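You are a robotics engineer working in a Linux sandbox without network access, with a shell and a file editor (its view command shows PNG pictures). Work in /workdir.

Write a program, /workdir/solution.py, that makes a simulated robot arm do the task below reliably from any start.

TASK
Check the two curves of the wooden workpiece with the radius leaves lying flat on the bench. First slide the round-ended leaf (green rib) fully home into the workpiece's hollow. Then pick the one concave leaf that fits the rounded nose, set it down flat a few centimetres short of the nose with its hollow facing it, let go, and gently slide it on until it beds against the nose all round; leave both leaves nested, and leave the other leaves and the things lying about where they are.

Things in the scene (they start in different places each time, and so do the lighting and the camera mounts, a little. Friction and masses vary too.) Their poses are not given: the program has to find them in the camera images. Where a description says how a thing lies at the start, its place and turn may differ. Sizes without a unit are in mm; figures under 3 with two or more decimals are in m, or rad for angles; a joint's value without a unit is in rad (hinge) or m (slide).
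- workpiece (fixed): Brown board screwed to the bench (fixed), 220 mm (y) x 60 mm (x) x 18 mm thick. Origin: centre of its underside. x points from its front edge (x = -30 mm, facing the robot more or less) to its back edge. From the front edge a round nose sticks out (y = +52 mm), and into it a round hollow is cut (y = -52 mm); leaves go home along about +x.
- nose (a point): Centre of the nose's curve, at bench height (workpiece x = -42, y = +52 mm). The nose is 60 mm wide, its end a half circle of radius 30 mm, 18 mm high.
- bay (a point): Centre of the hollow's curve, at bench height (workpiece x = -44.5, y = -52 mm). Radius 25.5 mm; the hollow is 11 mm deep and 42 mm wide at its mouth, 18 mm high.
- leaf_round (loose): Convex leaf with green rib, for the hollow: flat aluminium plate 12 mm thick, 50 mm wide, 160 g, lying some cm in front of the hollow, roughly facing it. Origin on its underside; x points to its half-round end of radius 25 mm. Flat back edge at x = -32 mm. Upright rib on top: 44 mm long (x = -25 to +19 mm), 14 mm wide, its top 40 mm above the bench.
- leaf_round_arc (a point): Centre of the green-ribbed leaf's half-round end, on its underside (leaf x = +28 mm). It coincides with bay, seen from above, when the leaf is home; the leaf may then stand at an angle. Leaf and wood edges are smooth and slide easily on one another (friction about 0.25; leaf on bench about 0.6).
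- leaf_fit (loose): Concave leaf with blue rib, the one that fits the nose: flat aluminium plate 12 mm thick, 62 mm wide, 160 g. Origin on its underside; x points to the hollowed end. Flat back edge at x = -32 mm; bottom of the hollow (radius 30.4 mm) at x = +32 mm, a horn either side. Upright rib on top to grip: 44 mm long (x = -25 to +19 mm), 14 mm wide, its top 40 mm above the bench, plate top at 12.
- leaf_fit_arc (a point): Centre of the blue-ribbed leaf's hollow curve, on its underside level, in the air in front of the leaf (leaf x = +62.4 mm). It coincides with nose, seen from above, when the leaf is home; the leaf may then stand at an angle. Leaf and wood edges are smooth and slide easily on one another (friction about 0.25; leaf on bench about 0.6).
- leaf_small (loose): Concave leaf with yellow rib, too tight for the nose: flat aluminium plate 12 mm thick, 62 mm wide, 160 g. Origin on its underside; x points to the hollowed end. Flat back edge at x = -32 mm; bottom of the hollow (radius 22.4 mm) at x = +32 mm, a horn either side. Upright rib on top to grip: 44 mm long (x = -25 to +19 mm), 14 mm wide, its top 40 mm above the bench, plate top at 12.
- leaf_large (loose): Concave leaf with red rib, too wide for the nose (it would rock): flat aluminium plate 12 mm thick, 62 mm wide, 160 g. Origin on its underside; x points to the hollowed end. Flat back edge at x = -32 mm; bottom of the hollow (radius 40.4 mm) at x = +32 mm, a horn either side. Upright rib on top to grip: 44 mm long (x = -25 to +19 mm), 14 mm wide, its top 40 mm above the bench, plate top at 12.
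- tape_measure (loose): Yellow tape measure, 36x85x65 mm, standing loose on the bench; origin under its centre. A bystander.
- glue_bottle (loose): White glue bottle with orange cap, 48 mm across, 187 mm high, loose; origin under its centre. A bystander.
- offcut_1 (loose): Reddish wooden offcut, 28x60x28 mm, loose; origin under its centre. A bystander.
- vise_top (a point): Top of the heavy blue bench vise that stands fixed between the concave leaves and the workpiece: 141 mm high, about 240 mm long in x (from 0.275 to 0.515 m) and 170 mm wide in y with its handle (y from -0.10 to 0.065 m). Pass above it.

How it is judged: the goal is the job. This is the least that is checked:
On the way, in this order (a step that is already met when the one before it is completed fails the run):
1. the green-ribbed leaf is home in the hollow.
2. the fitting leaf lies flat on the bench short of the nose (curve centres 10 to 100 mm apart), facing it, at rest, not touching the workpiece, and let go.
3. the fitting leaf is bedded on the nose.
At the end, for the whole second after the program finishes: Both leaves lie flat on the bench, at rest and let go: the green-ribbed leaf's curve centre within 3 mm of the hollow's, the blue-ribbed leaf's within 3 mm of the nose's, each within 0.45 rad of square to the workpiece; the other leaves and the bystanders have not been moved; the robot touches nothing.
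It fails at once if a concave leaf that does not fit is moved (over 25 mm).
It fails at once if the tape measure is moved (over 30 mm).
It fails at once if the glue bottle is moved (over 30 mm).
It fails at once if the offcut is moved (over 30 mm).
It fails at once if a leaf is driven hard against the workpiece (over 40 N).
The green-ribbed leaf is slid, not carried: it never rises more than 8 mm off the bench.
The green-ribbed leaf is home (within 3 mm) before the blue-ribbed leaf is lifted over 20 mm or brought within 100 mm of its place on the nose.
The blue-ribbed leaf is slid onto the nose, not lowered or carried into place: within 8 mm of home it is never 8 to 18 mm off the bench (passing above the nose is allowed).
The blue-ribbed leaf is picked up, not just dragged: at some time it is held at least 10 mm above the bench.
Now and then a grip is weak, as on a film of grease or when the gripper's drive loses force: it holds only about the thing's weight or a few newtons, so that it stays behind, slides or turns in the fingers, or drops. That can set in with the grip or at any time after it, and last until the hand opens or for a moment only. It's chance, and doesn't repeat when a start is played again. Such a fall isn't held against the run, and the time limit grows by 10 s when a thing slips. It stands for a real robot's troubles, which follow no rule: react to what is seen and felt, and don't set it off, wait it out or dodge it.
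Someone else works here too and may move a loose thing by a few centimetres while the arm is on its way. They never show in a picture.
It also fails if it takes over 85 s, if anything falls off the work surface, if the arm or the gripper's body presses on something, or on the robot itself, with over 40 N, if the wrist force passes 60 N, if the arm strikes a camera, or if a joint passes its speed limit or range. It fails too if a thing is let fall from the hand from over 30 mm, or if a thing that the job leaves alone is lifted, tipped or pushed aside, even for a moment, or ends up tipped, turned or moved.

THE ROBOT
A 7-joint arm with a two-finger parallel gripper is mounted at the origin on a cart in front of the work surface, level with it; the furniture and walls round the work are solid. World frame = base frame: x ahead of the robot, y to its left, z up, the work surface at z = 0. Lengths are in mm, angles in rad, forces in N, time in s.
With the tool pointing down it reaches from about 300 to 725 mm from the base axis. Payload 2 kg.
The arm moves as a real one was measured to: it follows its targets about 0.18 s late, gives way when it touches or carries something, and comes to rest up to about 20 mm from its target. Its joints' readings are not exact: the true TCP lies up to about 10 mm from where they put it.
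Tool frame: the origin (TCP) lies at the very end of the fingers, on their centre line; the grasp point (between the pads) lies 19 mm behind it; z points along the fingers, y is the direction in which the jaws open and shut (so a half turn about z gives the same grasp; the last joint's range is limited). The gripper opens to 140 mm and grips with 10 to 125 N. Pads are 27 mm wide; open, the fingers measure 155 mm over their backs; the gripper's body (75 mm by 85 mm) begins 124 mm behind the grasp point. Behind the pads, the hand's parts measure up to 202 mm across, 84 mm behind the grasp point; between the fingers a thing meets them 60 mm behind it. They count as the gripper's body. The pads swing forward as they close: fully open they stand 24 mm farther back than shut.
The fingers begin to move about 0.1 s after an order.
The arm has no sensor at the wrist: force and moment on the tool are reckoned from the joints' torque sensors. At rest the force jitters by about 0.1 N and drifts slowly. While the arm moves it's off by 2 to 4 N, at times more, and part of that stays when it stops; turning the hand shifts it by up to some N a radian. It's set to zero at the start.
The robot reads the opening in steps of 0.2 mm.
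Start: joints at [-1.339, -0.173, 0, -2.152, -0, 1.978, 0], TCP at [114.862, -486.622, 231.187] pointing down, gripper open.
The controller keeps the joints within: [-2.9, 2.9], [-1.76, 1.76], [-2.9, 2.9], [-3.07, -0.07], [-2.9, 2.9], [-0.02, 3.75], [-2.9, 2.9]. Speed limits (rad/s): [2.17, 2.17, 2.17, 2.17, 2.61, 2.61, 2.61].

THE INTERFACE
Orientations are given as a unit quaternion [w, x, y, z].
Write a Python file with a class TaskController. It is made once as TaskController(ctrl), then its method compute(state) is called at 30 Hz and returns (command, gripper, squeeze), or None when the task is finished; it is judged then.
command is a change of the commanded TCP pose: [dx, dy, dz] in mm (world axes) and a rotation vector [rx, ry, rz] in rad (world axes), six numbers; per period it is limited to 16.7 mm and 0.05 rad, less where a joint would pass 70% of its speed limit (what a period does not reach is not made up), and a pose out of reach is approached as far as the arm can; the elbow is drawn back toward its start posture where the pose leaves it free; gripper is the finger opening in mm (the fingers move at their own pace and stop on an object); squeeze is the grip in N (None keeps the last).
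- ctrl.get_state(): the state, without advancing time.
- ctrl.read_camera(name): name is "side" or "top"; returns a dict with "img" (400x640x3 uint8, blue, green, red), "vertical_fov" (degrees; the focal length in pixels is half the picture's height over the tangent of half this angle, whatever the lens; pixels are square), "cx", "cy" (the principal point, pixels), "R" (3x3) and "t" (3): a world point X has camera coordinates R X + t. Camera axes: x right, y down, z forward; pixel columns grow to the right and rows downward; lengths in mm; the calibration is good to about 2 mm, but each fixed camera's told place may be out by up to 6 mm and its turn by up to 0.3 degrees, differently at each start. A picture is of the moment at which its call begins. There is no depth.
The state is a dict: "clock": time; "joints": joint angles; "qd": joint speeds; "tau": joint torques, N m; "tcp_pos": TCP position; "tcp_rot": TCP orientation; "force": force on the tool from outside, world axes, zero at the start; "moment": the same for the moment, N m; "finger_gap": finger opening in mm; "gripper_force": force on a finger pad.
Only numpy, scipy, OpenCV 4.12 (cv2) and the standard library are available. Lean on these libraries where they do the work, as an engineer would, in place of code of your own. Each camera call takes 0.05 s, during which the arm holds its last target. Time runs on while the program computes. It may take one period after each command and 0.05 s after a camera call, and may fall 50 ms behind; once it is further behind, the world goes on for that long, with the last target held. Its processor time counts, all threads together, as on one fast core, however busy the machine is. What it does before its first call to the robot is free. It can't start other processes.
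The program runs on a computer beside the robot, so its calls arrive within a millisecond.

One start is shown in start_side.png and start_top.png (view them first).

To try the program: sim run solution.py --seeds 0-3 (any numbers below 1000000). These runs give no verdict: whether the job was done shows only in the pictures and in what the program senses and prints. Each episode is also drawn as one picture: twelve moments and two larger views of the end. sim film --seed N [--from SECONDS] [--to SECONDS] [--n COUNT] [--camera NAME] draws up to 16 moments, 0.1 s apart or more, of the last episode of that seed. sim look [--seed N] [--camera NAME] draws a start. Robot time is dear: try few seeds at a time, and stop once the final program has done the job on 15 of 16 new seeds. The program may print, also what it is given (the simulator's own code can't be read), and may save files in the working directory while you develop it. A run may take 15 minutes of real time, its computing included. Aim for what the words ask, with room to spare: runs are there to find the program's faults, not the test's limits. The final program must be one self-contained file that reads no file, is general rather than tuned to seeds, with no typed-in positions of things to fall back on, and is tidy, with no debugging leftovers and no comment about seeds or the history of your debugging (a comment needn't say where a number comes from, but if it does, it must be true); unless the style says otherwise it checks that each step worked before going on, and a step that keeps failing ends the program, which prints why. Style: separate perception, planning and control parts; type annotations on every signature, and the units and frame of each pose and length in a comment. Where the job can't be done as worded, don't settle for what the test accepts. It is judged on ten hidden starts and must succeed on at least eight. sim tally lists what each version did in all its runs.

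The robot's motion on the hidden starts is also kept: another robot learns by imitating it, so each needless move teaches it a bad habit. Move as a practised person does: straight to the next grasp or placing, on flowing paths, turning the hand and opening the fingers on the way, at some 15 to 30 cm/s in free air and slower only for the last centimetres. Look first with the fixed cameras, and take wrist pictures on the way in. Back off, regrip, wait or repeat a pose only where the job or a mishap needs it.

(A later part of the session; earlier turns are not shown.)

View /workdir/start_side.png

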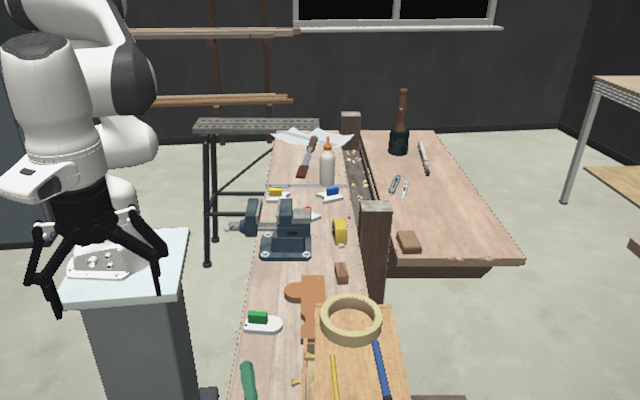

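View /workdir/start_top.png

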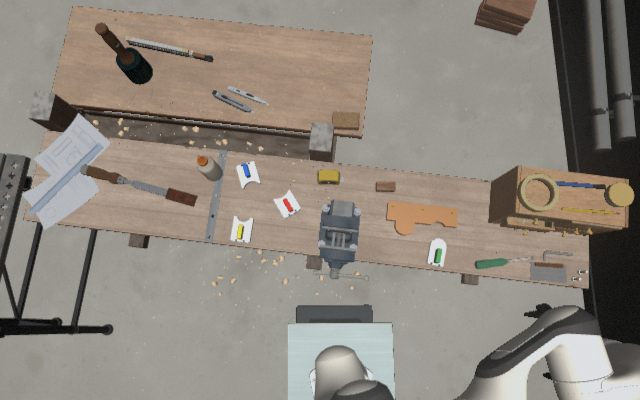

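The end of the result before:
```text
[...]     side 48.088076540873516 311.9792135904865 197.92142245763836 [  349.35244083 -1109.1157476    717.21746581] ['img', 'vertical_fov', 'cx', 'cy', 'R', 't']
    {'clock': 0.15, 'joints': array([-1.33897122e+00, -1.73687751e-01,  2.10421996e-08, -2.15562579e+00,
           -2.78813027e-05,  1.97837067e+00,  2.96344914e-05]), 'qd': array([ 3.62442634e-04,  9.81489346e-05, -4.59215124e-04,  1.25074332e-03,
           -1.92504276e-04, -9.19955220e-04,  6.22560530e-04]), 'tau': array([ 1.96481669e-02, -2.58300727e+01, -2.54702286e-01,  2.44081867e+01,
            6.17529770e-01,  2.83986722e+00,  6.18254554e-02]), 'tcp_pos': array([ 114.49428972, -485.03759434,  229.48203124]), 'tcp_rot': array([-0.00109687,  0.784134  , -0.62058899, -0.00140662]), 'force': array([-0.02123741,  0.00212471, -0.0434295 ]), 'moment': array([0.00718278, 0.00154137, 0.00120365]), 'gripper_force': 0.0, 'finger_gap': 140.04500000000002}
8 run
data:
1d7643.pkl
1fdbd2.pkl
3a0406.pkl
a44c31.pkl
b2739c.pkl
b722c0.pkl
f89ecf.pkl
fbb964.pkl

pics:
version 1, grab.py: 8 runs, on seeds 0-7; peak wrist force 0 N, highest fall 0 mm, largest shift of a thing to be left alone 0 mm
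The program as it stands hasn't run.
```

```bash
cd /workdir; i=0; for h in a44c31 1d7643 1fdbd2 f89ecf 3a0406 b2739c fbb964 b722c0; do mv data/$h.pkl data/s$i.pkl; i=$((i+1)); done
cat > v.py <<'E'
import pickle,cv2,numpy as np
def ortho(k,z,x0=250,x1=680,y0=-520,y1=480,s=1.0):
    xs=np.arange(x1,x0,-s);ys=np.arange(y1,y0,-s)
    X,Y=np.meshgrid(xs,ys,indexing='ij');P=np.stack([X,Y,X*0+z],-1)@np.array(k['R']).T+k['t']
    f=200/np.tan(np.radians(k['vertical_fov'])/2)
    return cv2.remap(k['img'],(f*P[...,0]/P[...,2]+k['cx']).astype('f4'),(f*P[...,1]/P[...,2]+k['cy']).astype('f4'),cv2.INTER_CUBIC)
if __name__=='__main__':
    D=[pickle.load(open(f'data/s{i}.pkl','rb')) for i in range(8)]
    o=[ortho(d['top'],12) for d in D]
    cv2.imwrite('pics/o.png',np.vstack([np.hstack(o[i:i+2]) for i in range(0,8,2)]))
    o=[cv2.resize(d['side']['img'][160:370,210:400],None,fx=2.6,fy=2.6,interpolation=cv2.INTER_CUBIC) for d in D]
    cv2.imwrite('pics/s.png',np.vstack([np.hstack(o[i:i+4]) for i in range(0,8,4)]))
    cv2.imwrite('pics/z.png',cv2.resize(D[0]['top']['img'][140:290,200:490],None,fx=6,fy=6,interpolation=cv2.INTER_NEAREST))
    print((D[0]['top']['img'].astype(float)-D[0]['top2']['img']).std())
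E
python3 v.py
```

View /workdir/pics/o.png

View /workdir/pics/s.png

View /workdir/pics/z.png

```text
2.1937921981674187
```

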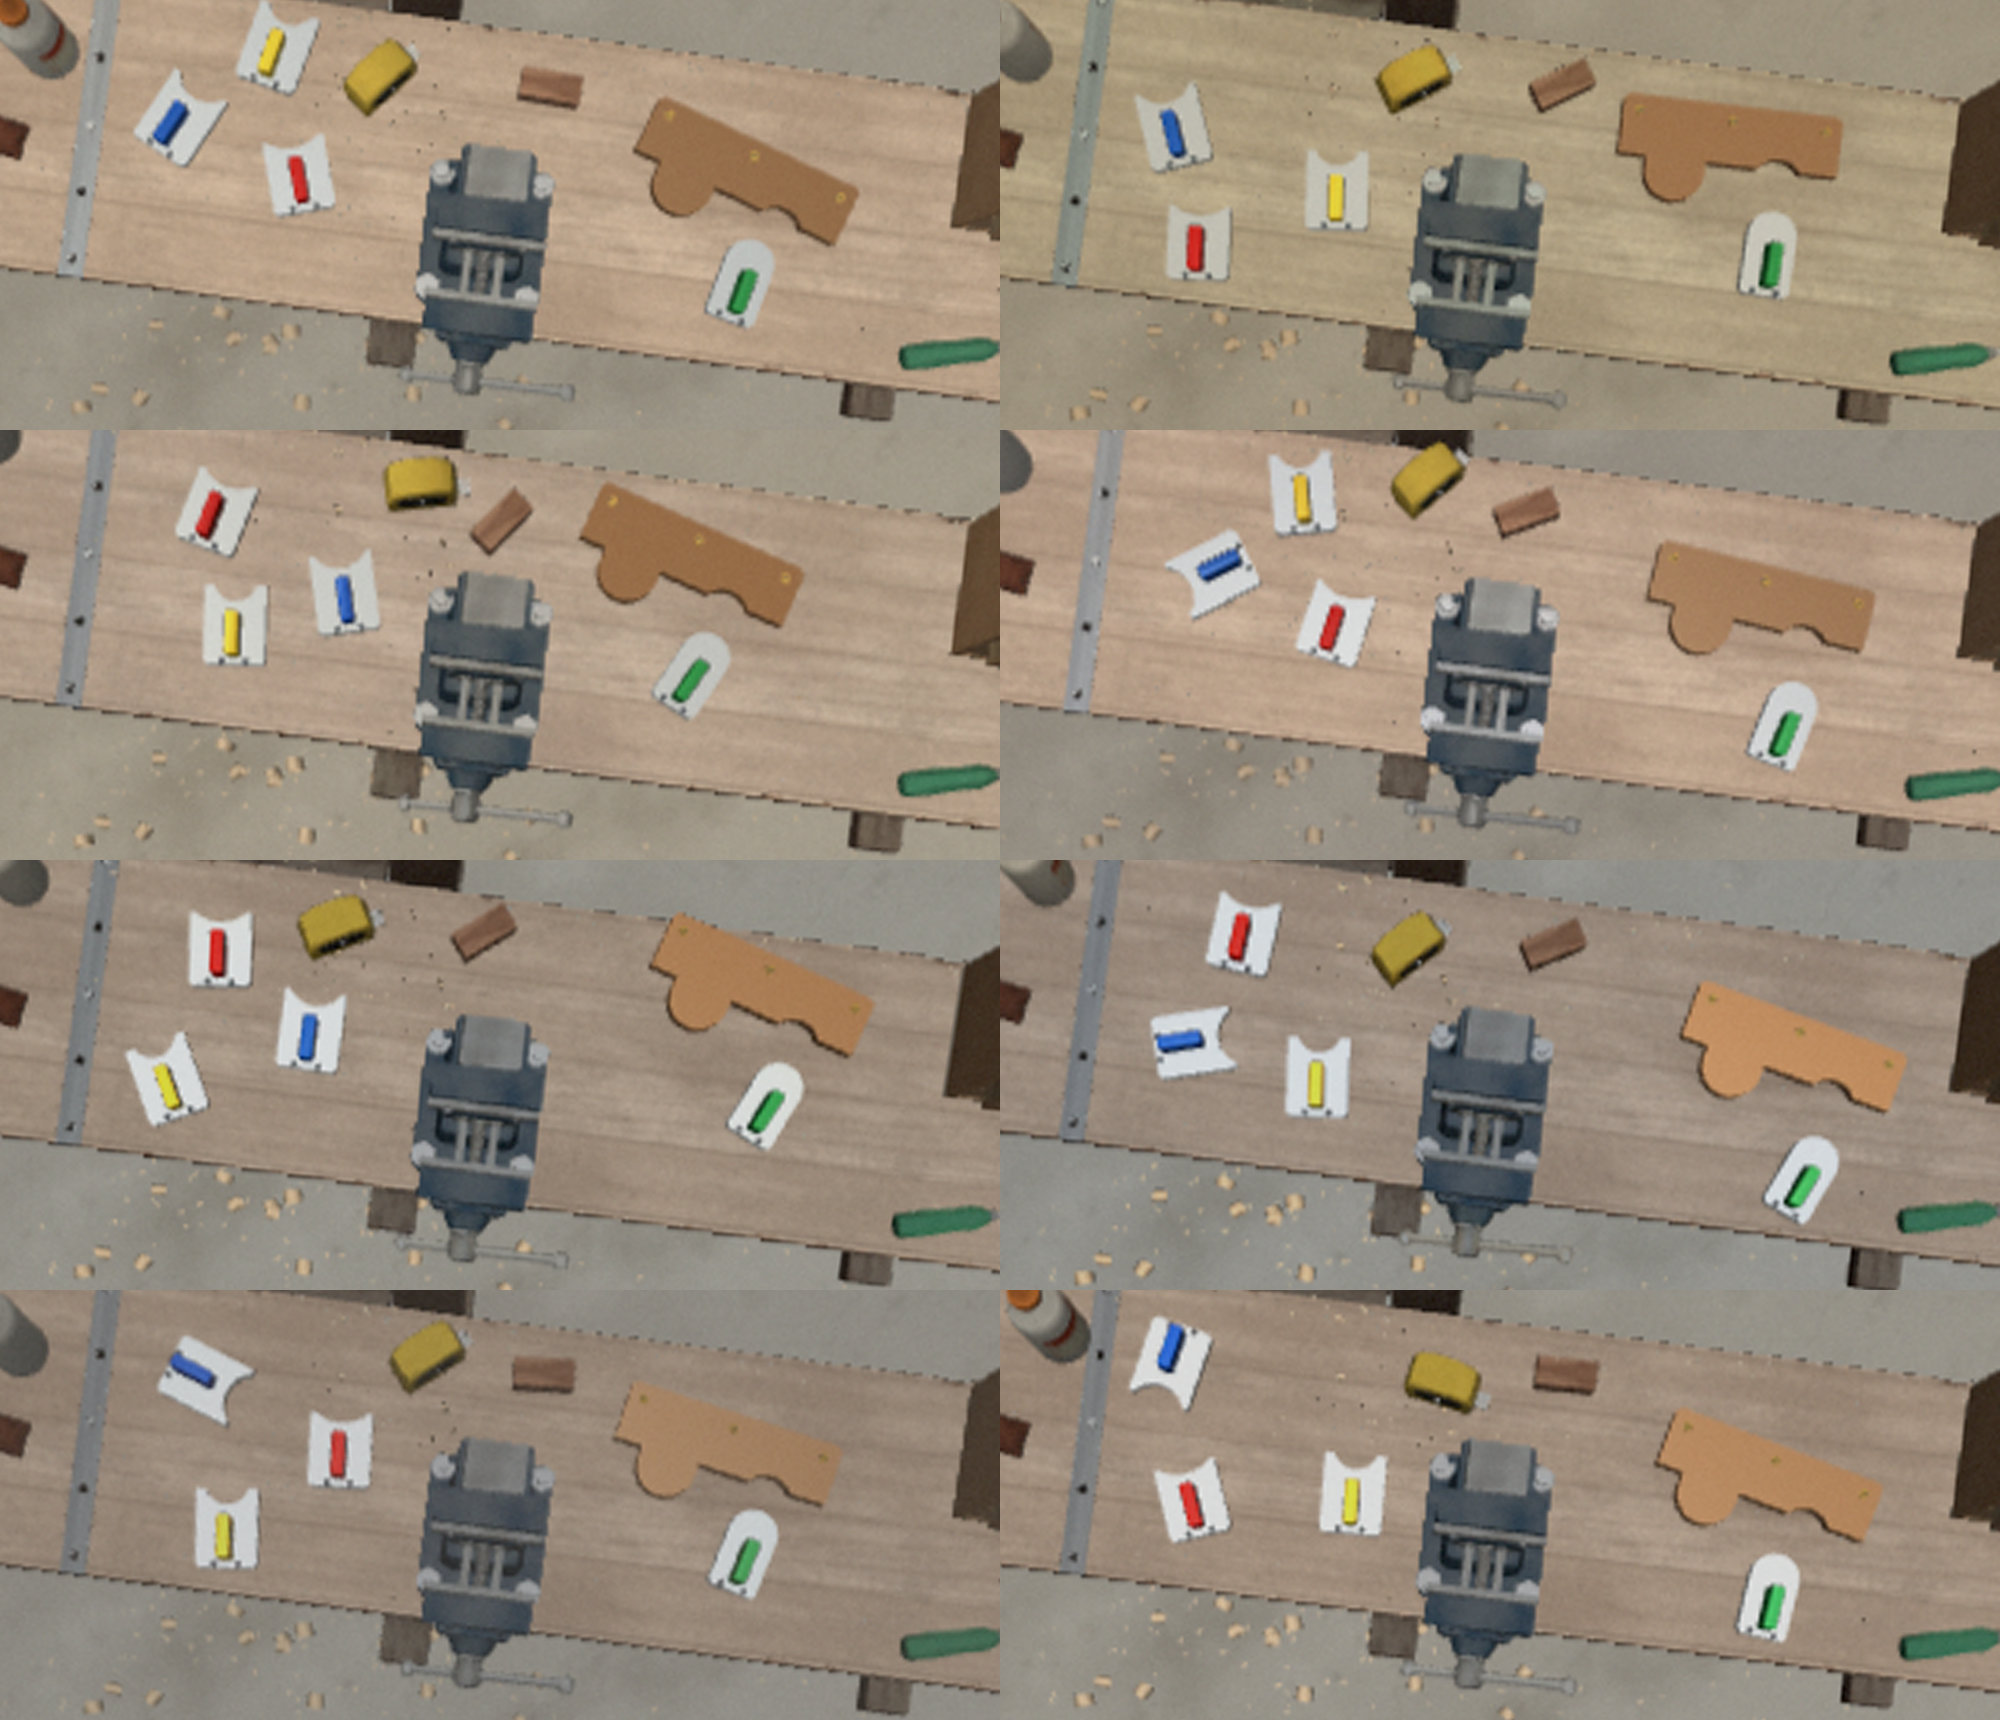

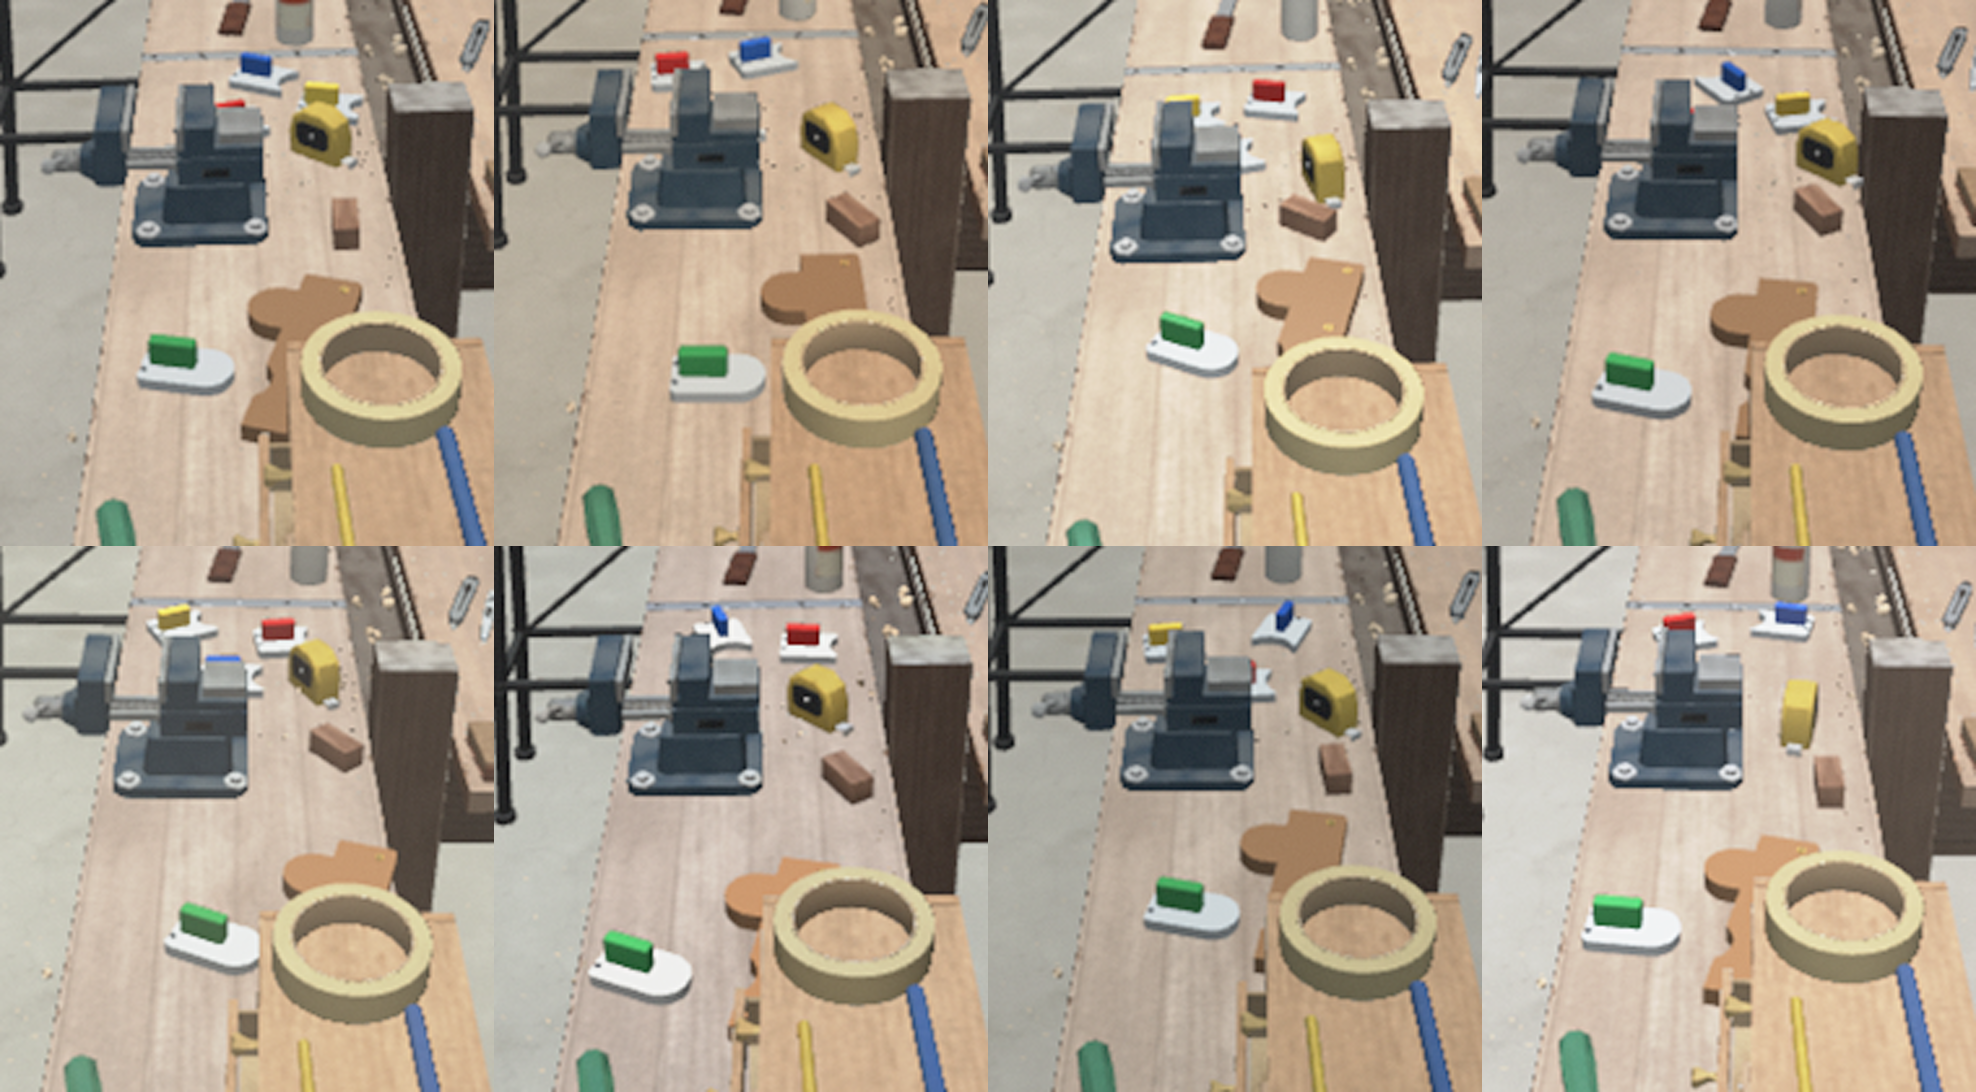

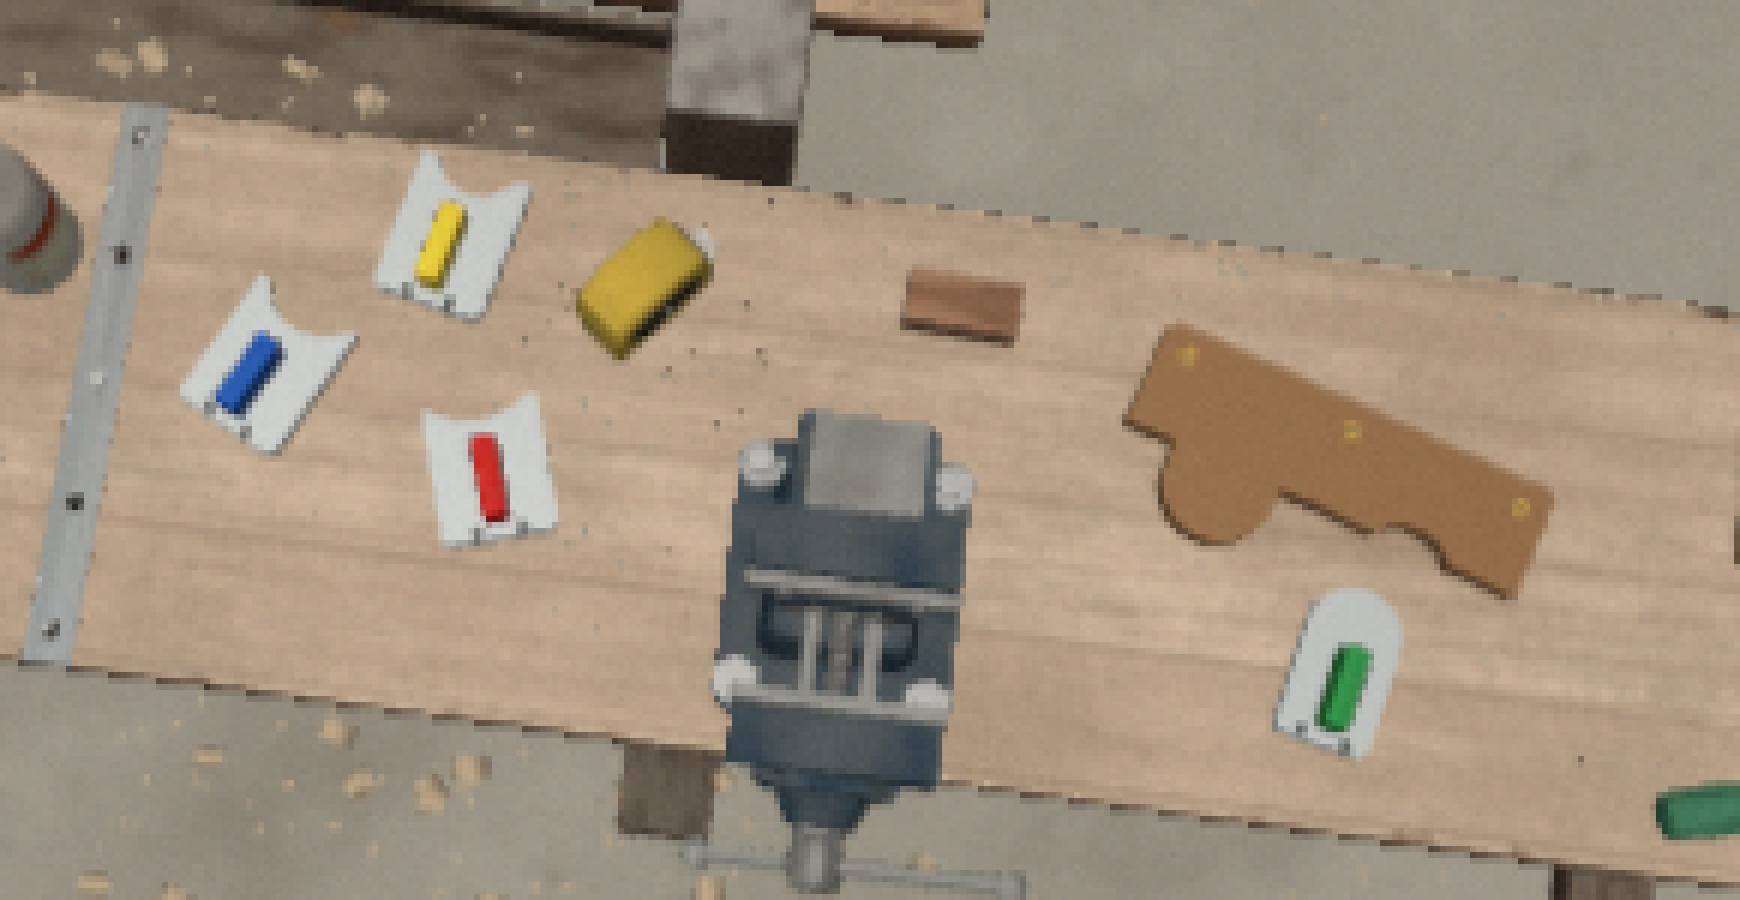

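```bash
cd /workdir; cat > p1.py <<'E'
"""Nest two radius leaves on a workpiece: green into the hollow, blue onto the nose.

Units are mm, rad, N and s throughout. Poses are in the world (robot base) frame
unless a comment says otherwise. A planar pose is [x mm, y mm, yaw rad].
"""
from __future__ import annotations

from dataclasses import dataclass
from typing import Callable, Generator, NamedTuple, Optional

import cv2
import numpy as np
from scipy.interpolate import BSpline
from scipy.optimize import least_squares
from scipy.spatial import cKDTree
from scipy.spatial.transform import Rotation
from scipy.special import expit

cv2.setNumThreads(1)

Array = np.ndarray
Outline = Callable[[Array, Array], Array]  # own-frame x, y (mm) -> signed distance (mm)

# ----------------------------------------------------------------------------
# Geometry of the things (mm, each in its own frame)
# ----------------------------------------------------------------------------

NOSE = np.array([-42.0, 52.0])    # curve centres, workpiece frame
BAY = np.array([-44.5, -52.0])
RIB_CENTRE = np.array([-3.0, 0.0])  # leaf frame
RIB_WIDTH = 14.0
RIB_TOP = 40.0
PLATE_TOP = 12.0
HORN=49.0

def box(x: Array, y: Array, back: float, front: float, half_width: float) -> Array:
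    return np.maximum(np.maximum(back - x, x - front), np.abs(y) - half_width)


def rib_outline(x: Array, y: Array) -> Array:
    return box(x, y, -25.0, 19.0, RIB_WIDTH / 2)


def round_leaf_outline(x: Array, y: Array) -> Array:
    return np.maximum(np.hypot(np.maximum(x - 28.0, 0.0), y) - 25.0, -32.0 - x)


def fit_leaf_outline(x: Array, y: Array) -> Array:
    return np.maximum(box(x, y, -32.0, HORN, 31.0), 30.4 - np.hypot(x - 62.4, y))


def workpiece_outline(x: Array, y: Array) -> Array:
    nose = np.maximum(np.hypot(np.minimum(x - NOSE[0], 0.0), y - NOSE[1]) - 30.0, x)
    solid = np.minimum(box(x, y, -30.0, 30.0, 110.0), nose)
    return np.maximum(solid, 25.5 - np.hypot(x - BAY[0], y - BAY[1]))


class Thing(NamedTuple):
    name: str
    prisms: tuple[tuple[Outline, float, float], ...]  # outline, bottom z, top z; lowest first
    hsv_range: tuple[tuple[int, int, int], tuple[int, int, int]]  # colour of the top prism
    patch_area: tuple[float, float]    # mm^2 that this colour may cover, seen from above
    patch_centre: tuple[float, float]  # mm, own frame
    arc: tuple[float, float] = (0.0, 0.0)   # a leaf's curve centre, mm, leaf frame
    seat: tuple[float, float] = (0.0, 0.0)  # where that belongs, mm, workpiece frame


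WORKPIECE = Thing("workpiece", ((workpiece_outline, 0.0, 18.0),),
                  ((7, 105, 70), (20, 200, 255)), (10000.0, 22000.0), (-8.0, 9.0))
GREEN = Thing("green leaf", ((round_leaf_outline, 0.0, PLATE_TOP), (rib_outline, PLATE_TOP, RIB_TOP)),
              ((50, 100, 50), (80, 255, 255)), (250.0, 1600.0), tuple(RIB_CENTRE), (28.0, 0.0), tuple(BAY))
BLUE = Thing("blue leaf", ((fit_leaf_outline, 0.0, PLATE_TOP), (rib_outline, PLATE_TOP, RIB_TOP)),
             ((100, 140, 60), (125, 255, 255)), (250.0, 1600.0), tuple(RIB_CENTRE), (62.4, 0.0), tuple(NOSE))


def wrap(angle: float) -> float:
    return (angle + np.pi) % (2 * np.pi) - np.pi


def turn(yaw: float) -> Array:
    return np.array([[np.cos(yaw), -np.sin(yaw)], [np.sin(yaw), np.cos(yaw)]])


def to_world(pose: Array, points: Array) -> Array:
    """World xy (mm) of points given in the frame of a planar pose."""
    return pose[:2] + np.asarray(points) @ turn(pose[2]).T


def pose_with(point: Array, at: Array, yaw: float) -> Array:
    """Planar pose with this yaw that puts an own-frame point at a world xy (mm)."""
    return np.append(at - turn(yaw) @ point, yaw)


# ----------------------------------------------------------------------------
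# Perception
# ----------------------------------------------------------------------------

class Picture:
    """One calibrated camera picture."""

    def __init__(self, shot: dict) -> None:
        self.bgr = shot["img"]
        self.hsv = cv2.cvtColor(self.bgr, cv2.COLOR_BGR2HSV)
        self.rotation = np.asarray(shot["R"], float)
        self.eye = -self.rotation.T @ np.asarray(shot["t"], float)  # mm, world
        self.focal = self.bgr.shape[0] / 2 / np.tan(np.radians(shot["vertical_fov"]) / 2)  # px
        self.centre = np.array([shot["cx"], shot["cy"]])  # px
        self.hidden = np.zeros(self.bgr.shape[:2], np.uint8)  # 1 where the robot is in the way

    def project(self, points: Array) -> Array:
        """Pixels (column, row) of world points (mm)."""
        local = (points - self.eye) @ self.rotation.T
        return self.focal * local[..., :2] / local[..., 2:] + self.centre

    def on_plane(self, pixels: Array, z: float) -> Array:
        """World xy (mm) where the pixels' rays pass the height z (mm)."""
        flat = (pixels - self.centre) / self.focal
        rays = flat @ self.rotation[:2] + self.rotation[2]
        return self.eye[:2] + rays[..., :2] * (z - self.eye[2]) / rays[..., 2:]

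    def pixel_size(self, point: Array) -> float:
        """Width (mm) of a pixel at a world point."""
        return float((point - self.eye) @ self.rotation[2] / self.focal)


class Sighting(NamedTuple):
    pose: Array     # planar pose, world
    match: float    # share of the unhidden pixels that look as the model says
    visible: float  # share of the thing that is not hidden


class Patch:
    """The pixels round a thing, to which its solid model is fitted."""

    EDGE_BLUR = 0.3  # px

    def __init__(self, picture: Picture, thing: Thing, pose: Array, lift: float, margin: float) -> None:
        """Take the pixels within margin (mm) of the thing at pose, lift mm above the bench."""
        self.thing = thing
        outline, _, top = thing.prisms[0]
        middle = np.append(pose[:2], lift + top)
        size = picture.pixel_size(middle)
        self.blur = self.EDGE_BLUR * size  # mm
        reach = ((120.0 if thing is WORKPIECE else 60.0) + margin) / size  # px
        limit = picture.hidden.shape[::-1]
        low, high = (np.clip(picture.project(middle) + r, 0, limit).astype(int) for r in (-reach, reach))
        pixels = np.mgrid[low[0]:high[0], low[1]:high[1]].reshape(2, -1).T
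        self._slice(picture, pixels, lift)
        pixels = pixels[np.min([d.min(0) for d in self._distances(pose)], 0) < margin]
        self._slice(picture, pixels, lift)
        columns, rows = pixels.T
        self.bgr = picture.bgr[rows, columns].astype(float)
        hsv = picture.hsv[rows, columns]
        self.coloured = np.all((hsv >= thing.hsv_range[0]) & (hsv <= thing.hsv_range[1]), 1)
        self.metal = (hsv[:, 1] < 28) & (hsv[:, 2] > 150)
        self.clear = (picture.hidden[rows, columns] == 0) & ((hsv[:, 2] > 75) | self.coloured)

    def _slice(self, picture: Picture, pixels: Array, lift: float) -> None:
        """Cut the pixels' rays at several heights of each prism (world xy, mm)."""
        self.slices = [np.linspace(picture.on_plane(pixels, lift + bottom), picture.on_plane(pixels, lift + top),
                                   2 + int((top - bottom) / 7)) for _, bottom, top in self.thing.prisms]

    def _distances(self, pose: Array) -> list[Array]:
        local = [(cut - pose[:2]) @ turn(pose[2]) for cut in self.slices]
        return [prism[0](p[..., 0], p[..., 1]) for prism, p in zip(self.thing.prisms, local)]

    def cover(self, pose: Array) -> Array:
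        """Share of each pixel taken by the background, then by each prism's wall and top."""
        layers = [np.ones(len(self.bgr))]
        for distance in self._distances(pose):
            whole, top = expit(-distance.min(0) / self.blur), expit(-distance[-1] / self.blur)
            layers = [layer * (1 - whole) for layer in layers] + [whole - top, top]
        return np.stack(layers, 1)

    def judge(self, pose: Array) -> Sighting:
        cover = self.cover(pose)
        body = cover[:, 0] < 0.5
        pairs = [(cover[:, -2:].sum(1), self.coloured)]
        if self.thing is not WORKPIECE:
            pairs.append((cover[:, 2], self.metal))
        hits = sum(np.sum((share > 0.8) & seen & self.clear) for share, seen in pairs)
        misses = sum(np.sum(np.where(seen, cover[:, 0] > 0.9, share > 0.8) & self.clear) for share, seen in pairs)
        return Sighting(pose, hits / max(hits + misses, 1), np.sum(body & self.clear) / max(body.sum(), 1))

    def fit(self, pose: Array) -> Array:
        """Planar pose at which the model, with the best colour on each face, matches the pixels."""
        seen = self.bgr[self.clear]

        def residual(trial: Array) -> Array:
            cover = self.cover(trial)[self.clear]
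            colours = np.linalg.solve(cover.T @ cover + 0.01 * np.eye(cover.shape[1]), cover.T @ seen)
            return (cover @ colours - seen).ravel()

        r= least_squares(residual, pose, x_scale=[1.0, 1.0, 0.03], loss="soft_l1", f_scale=12.0,
                             ftol=1e-3, max_nfev=10)
        self.cost=r.cost
        return r.x


def search(picture: Picture, thing: Thing, lift: float = 0.0) -> Optional[Sighting]:
    """Find a thing anywhere in the picture, from the patches of its colour."""
    top = lift + thing.prisms[-1][2]
    _, _, stats, centres = cv2.connectedComponentsWithStats(cv2.inRange(picture.hsv, *thing.hsv_range))
    guesses = []
    for pixels, centre in zip(stats[1:, cv2.CC_STAT_AREA], centres[1:]):
        if pixels < 15:
            continue
        at = picture.on_plane(centre, top)
        area = pixels * picture.pixel_size(np.append(at, top)) ** 2
        if thing.patch_area[0] < area < thing.patch_area[1] and np.hypot(*at) < 800.0:
            patch = Patch(picture, thing, pose_with(thing.patch_centre, at, 0.0), lift, 80.0 if thing is WORKPIECE else 35.0)
            guesses += [patch.judge(pose_with(thing.patch_centre, at, yaw))
                        for yaw in np.linspace(-np.pi, np.pi, 20, endpoint=False)]
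    if not guesses:
        return None
    return refine(picture, thing, max(guesses, key=lambda guess: guess.match).pose, lift)


def refine(picture: Picture, thing: Thing, pose: Array, lift: float = 0.0) -> Sighting:
    for margin in (16.0, 8.0):
        patch = Patch(picture, thing, pose, lift, margin)
        pose = patch.fit(pose)
    return patch.judge(pose)
E
cat > t1.py <<'E'
import os;os.environ['OPENBLAS_NUM_THREADS']='1'
import pickle,time,p1
from p1 import *
np.set_printoptions(precision=3,suppress=True)
for i in range(8):
    d=pickle.load(open(f'data/s{i}.pkl','rb'));T=Picture(d['top']);T2=Picture(d['top2']);S=Picture(d['side'])
    for th in (WORKPIECE,GREEN,BLUE):
        t=time.process_time();s=search(T,th);t=time.process_time()-t
        if s is None: print(i,th.name,None);continue
        s2=search(T2,th);t2=time.process_time();q=refine(S,th,s.pose);t2=time.process_time()-t2
        print(i,th.name,s.pose,'%.2f %.2f %.0fms'%(s.match,s.visible,t*1e3),s2.pose-s.pose,'side',q.pose-s.pose,'%.2f %.2f %.0fms'%(q.match,q.visible,t2*1e3))
    c=[]
    for h in range(44,54):
        p1.HORN=h;P=Patch(T,BLUE,s.pose,0,12) if h==44 else P;P.fit(s.pose);c.append(P.cost)
    print('   horn',44+np.argmin(c));p1.HORN=49
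E
python3 t1.py
```

```text
0 workpiece [ 509.93  -266.579   -0.447] 1.00 1.00 120ms [ 0.026  0.011 -0.   ] side [-5.222 -0.127  0.001] 0.47 1.00 45ms
0 green leaf [ 390.198 -259.554   -0.356] 0.96 1.00 46ms [-0.001  0.011 -0.001] side [-4.865  1.378 -0.018] 0.92 1.00 26ms
0 blue leaf [556.22  305.235  -0.589] 0.93 1.00 40ms [ 0.068 -0.    -0.001] side [-6.905  1.514 -0.022] 0.82 1.00 25ms
   horn 46
1 workpiece [ 544.555 -249.648   -0.119] 1.00 1.00 124ms [-0.014 -0.016  0.   ] side [  1.576 -16.944  -0.101] 0.39 1.00 59ms
1 green leaf [ 416.596 -287.957   -0.145] 0.94 1.00 42ms [ 0.    0.01 -0.  ] side [ 7.182 -2.694  0.028] 0.69 1.00 32ms
1 blue leaf [546.681 305.308   0.238] 0.94 1.00 47ms [-0.009 -0.004  0.   ] side [  6.96  -13.18   -0.011] 0.78 1.00 38ms
   horn 45
2 workpiece [ 555.911 -212.057   -0.421] 1.00 1.00 91ms [ 0.004 -0.008  0.   ] side [7.45  4.976 0.132] 0.02 1.00 79ms
2 green leaf [ 429.814 -208.935   -0.604] 0.97 1.00 35ms [ 0.025 -0.014 -0.002] side [-2.282  5.877 -0.01 ] 0.91 1.00 25ms
2 blue leaf [510.931 134.741   0.131] 0.96 1.00 40ms [-0.008 -0.005 -0.   ] side [-33.447  -1.496  -0.12 ] 0.03 0.65 40ms
   horn 46
3 workpiece [ 514.727 -280.582   -0.242] 0.98 1.00 92ms [-0.039 -0.007  0.   ] side [ 0.881 -0.226 -0.012] 0.35 1.00 50ms
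3 green leaf [ 377.33  -301.552   -0.384] 0.96 1.00 42ms [ 0.044 -0.044 -0.003] side [ 2.217  3.243 -0.005] 0.93 1.00 32ms
3 blue leaf [541.047 261.364   2.047] 0.95 1.00 41ms [-0.001  0.047  0.002] side [ 2.248 -6.22  -0.013] 0.86 1.00 19ms
   horn 47
4 workpiece [ 556.514 -282.378   -0.427] 0.99 0.99 100ms [-0.002  0.011 -0.   ] side [2.645 8.654 0.107] 0.22 1.00 58ms
4 green leaf [ 429.186 -283.38    -0.553] 0.95 1.00 42ms [-0.038  0.042 -0.004] side [  4.536 -10.081  -0.034] 0.68 1.00 42ms
4 blue leaf [503.224 170.605  -0.138] 0.96 1.00 42ms [ 0.021 -0.006  0.   ] side [-0.212 -9.157 -0.017] 0.35 1.00 28ms
   horn 45
5 workpiece [ 494.087 -313.351   -0.353] 0.99 0.99 89ms [-0.053 -0.051  0.   ] side [-0.614  1.788 -0.003] 0.22 1.00 36ms
5 green leaf [ 355.092 -319.657   -0.534] 0.96 0.99 40ms [-0.025  0.035 -0.001] side [-1.066  2.157 -0.019] 0.92 1.00 33ms
5 blue leaf [496.899 294.139  -1.419] 0.96 1.00 39ms [ 0.031  0.108 -0.002] side [-2.83   9.472  0.015] 0.74 1.00 22ms
   horn 46
6 workpiece None
6 green leaf [ 409.554 -262.211   -0.385] 0.93 1.00 36ms [-0.017  0.036  0.001] side [ 3.882  9.273 -0.012] 0.92 1.00 36ms
6 blue leaf [594.297 282.246  -2.052] 0.92 1.00 39ms [0.002 0.026 0.   ] side [ 8.636 12.056  0.001] 0.87 1.00 25ms
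   horn 46
7 workpiece [ 495.828 -289.001   -0.367] 1.00 1.00 90ms [ 0.025  0.006 -0.   ] side [-4.122  3.988 -0.014] 0.39 1.00 38ms
7 green leaf [ 364.687 -287.996   -0.23 ] 0.96 0.99 35ms [-0.002  0.019 -0.   ] side [-4.08   5.078 -0.026] 0.91 1.00 36ms
7 blue leaf [615.132 307.521   2.812] 0.95 1.00 40ms [-0.008  0.009  0.   ] side [-2.196  5.502 -0.018] 0.53 1.00 19ms
   horn 46
```

```bash
cd /workdir; sed -i 's/^HORN=49.0/HORN=46.0/' p1.py; cat > t2.py <<'E'
import pickle,time,p1
from p1 import *
np.set_printoptions(precision=0,suppress=True,linewidth=200)
p1.WORKPIECE=W=WORKPIECE._replace(hsv_range=((7,95,70),(20,200,255)))
for i in range(8):
    d=pickle.load(open(f'data/s{i}.pkl','rb'));T=Picture(d['top']);S=Picture(d['side'])
    for th in (W,GREEN,BLUE):
        s=search(T,th)
        if s is None: print('none');continue
        for n,C in(('T',T),('S',S)):
            if n=='S' and th is W: continue
            p=refine(C,th,s.pose).pose
            P=Patch(C,th,p,0,25);c=P.cover(p);h=cv2.cvtColor(P.bgr.astype('u1')[None],cv2.COLOR_BGR2HSV)[0]
            print(i,th.name[:5],n,*[ (str(np.median(h[c[:,k]>.85],0))+str(np.percentile(h[c[:,k]>.85,1],[5,95])) if (c[:,k]>.85).any() else '-') for k in range(c.shape[1])])
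E
python3 t2.py
```

```text
0 workp T [ 15.  67. 183.][63. 72.] [ 13. 129.  81.][123. 136.] [ 14. 127. 149.][122. 131.]
0 green T [ 15.  67. 185.][62. 71.] - [ 55.   4. 193.][3. 8.] [ 66. 162.  83.][ 87. 176.] [ 67. 159. 142.][ 85. 169.]
0 green S [ 15.  49. 214.][41. 53.] [100.  12. 121.][ 4. 19.] [ 96.   7. 221.][ 6. 11.] [ 68. 135.  93.][ 48. 153.] [ 67. 139. 170.][ 52. 150.]
0 blue  T [ 15.  66. 185.][62. 70.] - [ 50.   5. 206.][2. 8.] [109. 137.  83.][ 62. 202.] [109. 191. 175.][139. 199.]
0 blue  S [ 15.  48. 210.][ 7. 56.] [100.  12. 123.][ 8. 18.] [ 97.   7. 223.][ 4. 17.] [110. 176. 110.][ 75. 198.] [112. 119. 199.][ 83. 184.]
1 workp T [ 19.  69. 168.][65. 73.] [ 13. 134.  79.][130. 138.] [ 14. 132. 156.][127. 136.]
1 green T [ 19.  69. 170.][63. 72.] - [ 26.  19. 198.][17. 23.] [ 66. 172.  55.][114. 203.] [ 65. 161. 146.][ 88. 167.]
1 green S [ 15.  64. 206.][ 9. 95.] [ 30.   7. 211.][6. 9.] [ 30.   8. 213.][  6. 146.] [ 66. 139. 119.][131. 149.] [ 15.  58. 214.][52. 64.]
1 blue  T [ 20.  68. 171.][64. 72.] - [ 26.  19. 190.][16. 21.] [108. 129.  81.][105. 164.] [108. 195. 168.][168. 205.]
1 blue  S [ 15.  61. 207.][16. 66.] [ 40.   5. 147.][ 3. 17.] [ 30.   7. 215.][ 4. 14.] [109. 178. 136.][110. 193.] [111. 100. 185.][ 33. 162.]
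2 workp T [ 15.  60. 173.][54. 65.] [ 15. 142.  88.][140. 145.] [ 14. 133. 150.][129. 138.]
2 green T [ 15.  59. 179.][53. 63.] - [ 35.   7. 194.][5. 9.] [ 66. 135.  77.][100. 170.] [ 66. 161. 144.][128. 168.]
2 green S [ 18.  42. 228.][31. 52.] [ 99.  12. 140.][ 6. 18.] [100.   3. 241.][2. 4.] [ 67. 136. 103.][ 40. 157.] [ 67. 122. 204.][ 53. 133.]
2 blue  T [ 15.  57. 180.][52. 61.] - [ 35.   7. 202.][ 5. 10.] [109. 215.  82.][215. 215.] [110. 178. 182.][153. 197.]
2 blue  S [101.  41. 114.][ 4. 85.] [103.  77.  77.][23. 85.] [103.  76.  75.][ 4. 85.] [101.  23. 110.][ 2. 89.] [ 85.   8. 165.][ 3. 52.]
3 workp T [ 14.  64. 183.][60. 69.] [ 13. 124.  71.][120. 126.] [ 14. 113. 163.][109. 119.]
3 green T [ 14.  64. 185.][60. 67.] - [ 90.   2. 208.][1. 5.] [ 68. 156.  70.][121. 186.] [ 67. 157. 164.][114. 165.]
3 green S [ 14.  52. 211.][45. 55.] [100.  10. 105.][ 5. 17.] [ 98.   5. 218.][4. 9.] [ 67. 136.  91.][ 41. 157.] [ 67. 142. 182.][ 56. 151.]
3 blue  T [ 14.  63. 187.][59. 68.] - [ 90.   2. 210.][1. 5.] [109. 201.  76.][ 53. 222.] [109. 162. 176.][143. 185.]
3 blue  S [ 15.  50. 207.][ 4. 62.] [100.  11. 116.][ 4. 18.] [ 98.   6. 219.][ 2. 12.] [110. 171.  90.][ 54. 201.] [112. 129. 183.][ 32. 192.]
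4 workp T [ 15.  55. 152.][17. 60.] [ 14. 138.  66.][129. 147.] [ 14. 128. 170.][124. 132.]
4 green T [ 15.  55. 155.][49. 60.] - [ 60.   5. 218.][2. 8.] [ 68. 110.  74.][ 89. 161.] [ 67. 162. 162.][ 87. 170.]
4 green S [ 15.  42. 212.][32. 80.] [ 40.   6. 126.][ 4. 21.] [ 75.   2. 238.][1. 4.] [ 58.  77. 104.][28. 99.] [ 65. 124. 198.][ 56. 130.]
4 blue  T [ 15.  54. 158.][49. 58.] - [ 90.   5. 218.][2. 7.] - [108. 191. 194.][178. 197.]
4 blue  S [ 18.  36. 187.][17. 44.] [ 24.  14. 107.][ 2. 27.] [ 54.   6. 179.][ 1. 15.] [ 45.   8. 169.][ 6. 66.] [112. 102. 218.][ 88. 178.]
5 workp T [ 14.  48. 153.][44. 54.] [ 14. 134.  63.][128. 143.] [ 14. 127. 192.][123. 130.]
5 green T [ 14.  48. 152.][12. 53.] - [101.  10. 220.][ 8. 13.] [ 67. 183.  57.][ 95. 208.] [ 66. 156. 187.][107. 162.]
5 green S [ 13.  34. 198.][10. 37.] [ 30.   4. 116.][ 0. 12.] [ 30.   1. 240.][1. 2.] [ 67. 138.  97.][ 14. 161.] [ 67. 144. 210.][ 62. 150.]
5 blue  T [ 14.  48. 155.][42. 52.] - [101.  10. 220.][ 8. 13.] [109. 189.  83.][100. 207.] [109. 186. 200.][129. 195.]
5 blue  S [ 13.  34. 197.][ 8. 53.] [ 40.   5. 116.][ 2. 28.] [ 30.   2. 241.][ 1. 54.] [110. 181. 109.][ 56. 212.] [110. 176. 228.][ 93. 188.]
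6 workp T [ 14.  54. 148.][49. 59.] [14. 96. 88.][ 89. 101.] [ 14. 103. 164.][ 99. 107.]
6 green T [ 14.  53. 150.][48. 58.] - [ 95.   6. 205.][4. 9.] - [ 66. 132. 157.][ 99. 136.]
6 green S [ 15.  41. 187.][37. 46.] [ 99.  17. 105.][ 6. 24.] [ 98.  13. 218.][12. 17.] [ 68. 138.  84.][ 47. 156.] [ 67. 143. 173.][ 56. 152.]
6 blue  T [ 14.  53. 150.][49. 57.] - [ 98.   5. 205.][3. 7.] [118.  52.  83.][45. 73.] [111. 165. 173.][124. 170.]
6 blue  S [ 15.  41. 187.][16. 45.] [100.  18. 109.][ 3. 24.] [ 98.  13. 219.][ 9. 18.] [110. 185.  93.][ 62. 208.] [111. 185. 191.][108. 196.]
7 workp T [ 14.  57. 159.][53. 63.] [ 14. 130.  63.][123. 139.] [ 14. 121. 181.][117. 126.]
7 green T [ 15.  58. 158.][53. 62.] - [ 60.   1. 218.][0. 4.] [ 68. 182.  53.][115. 210.] [ 67. 159. 188.][ 97. 164.]
7 green S [ 15.  38. 219.][11. 45.] [100.  11. 133.][ 2. 16.] [102.   3. 244.][2. 6.] [ 68. 140. 112.][ 25. 158.] [ 68. 141. 225.][ 71. 150.]
7 blue  T [ 14.  58. 158.][52. 62.] - [ 60.   1. 218.][0. 4.] [111.  98.  76.][ 51. 214.] [109. 195. 208.][139. 203.]
7 blue  S [ 15.  38. 217.][ 8. 44.] [100.   9. 141.][ 2. 20.] [ 90.   2. 245.][1. 8.] [113. 125. 132.][ 38. 158.] [111. 146. 236.][117. 162.]
```

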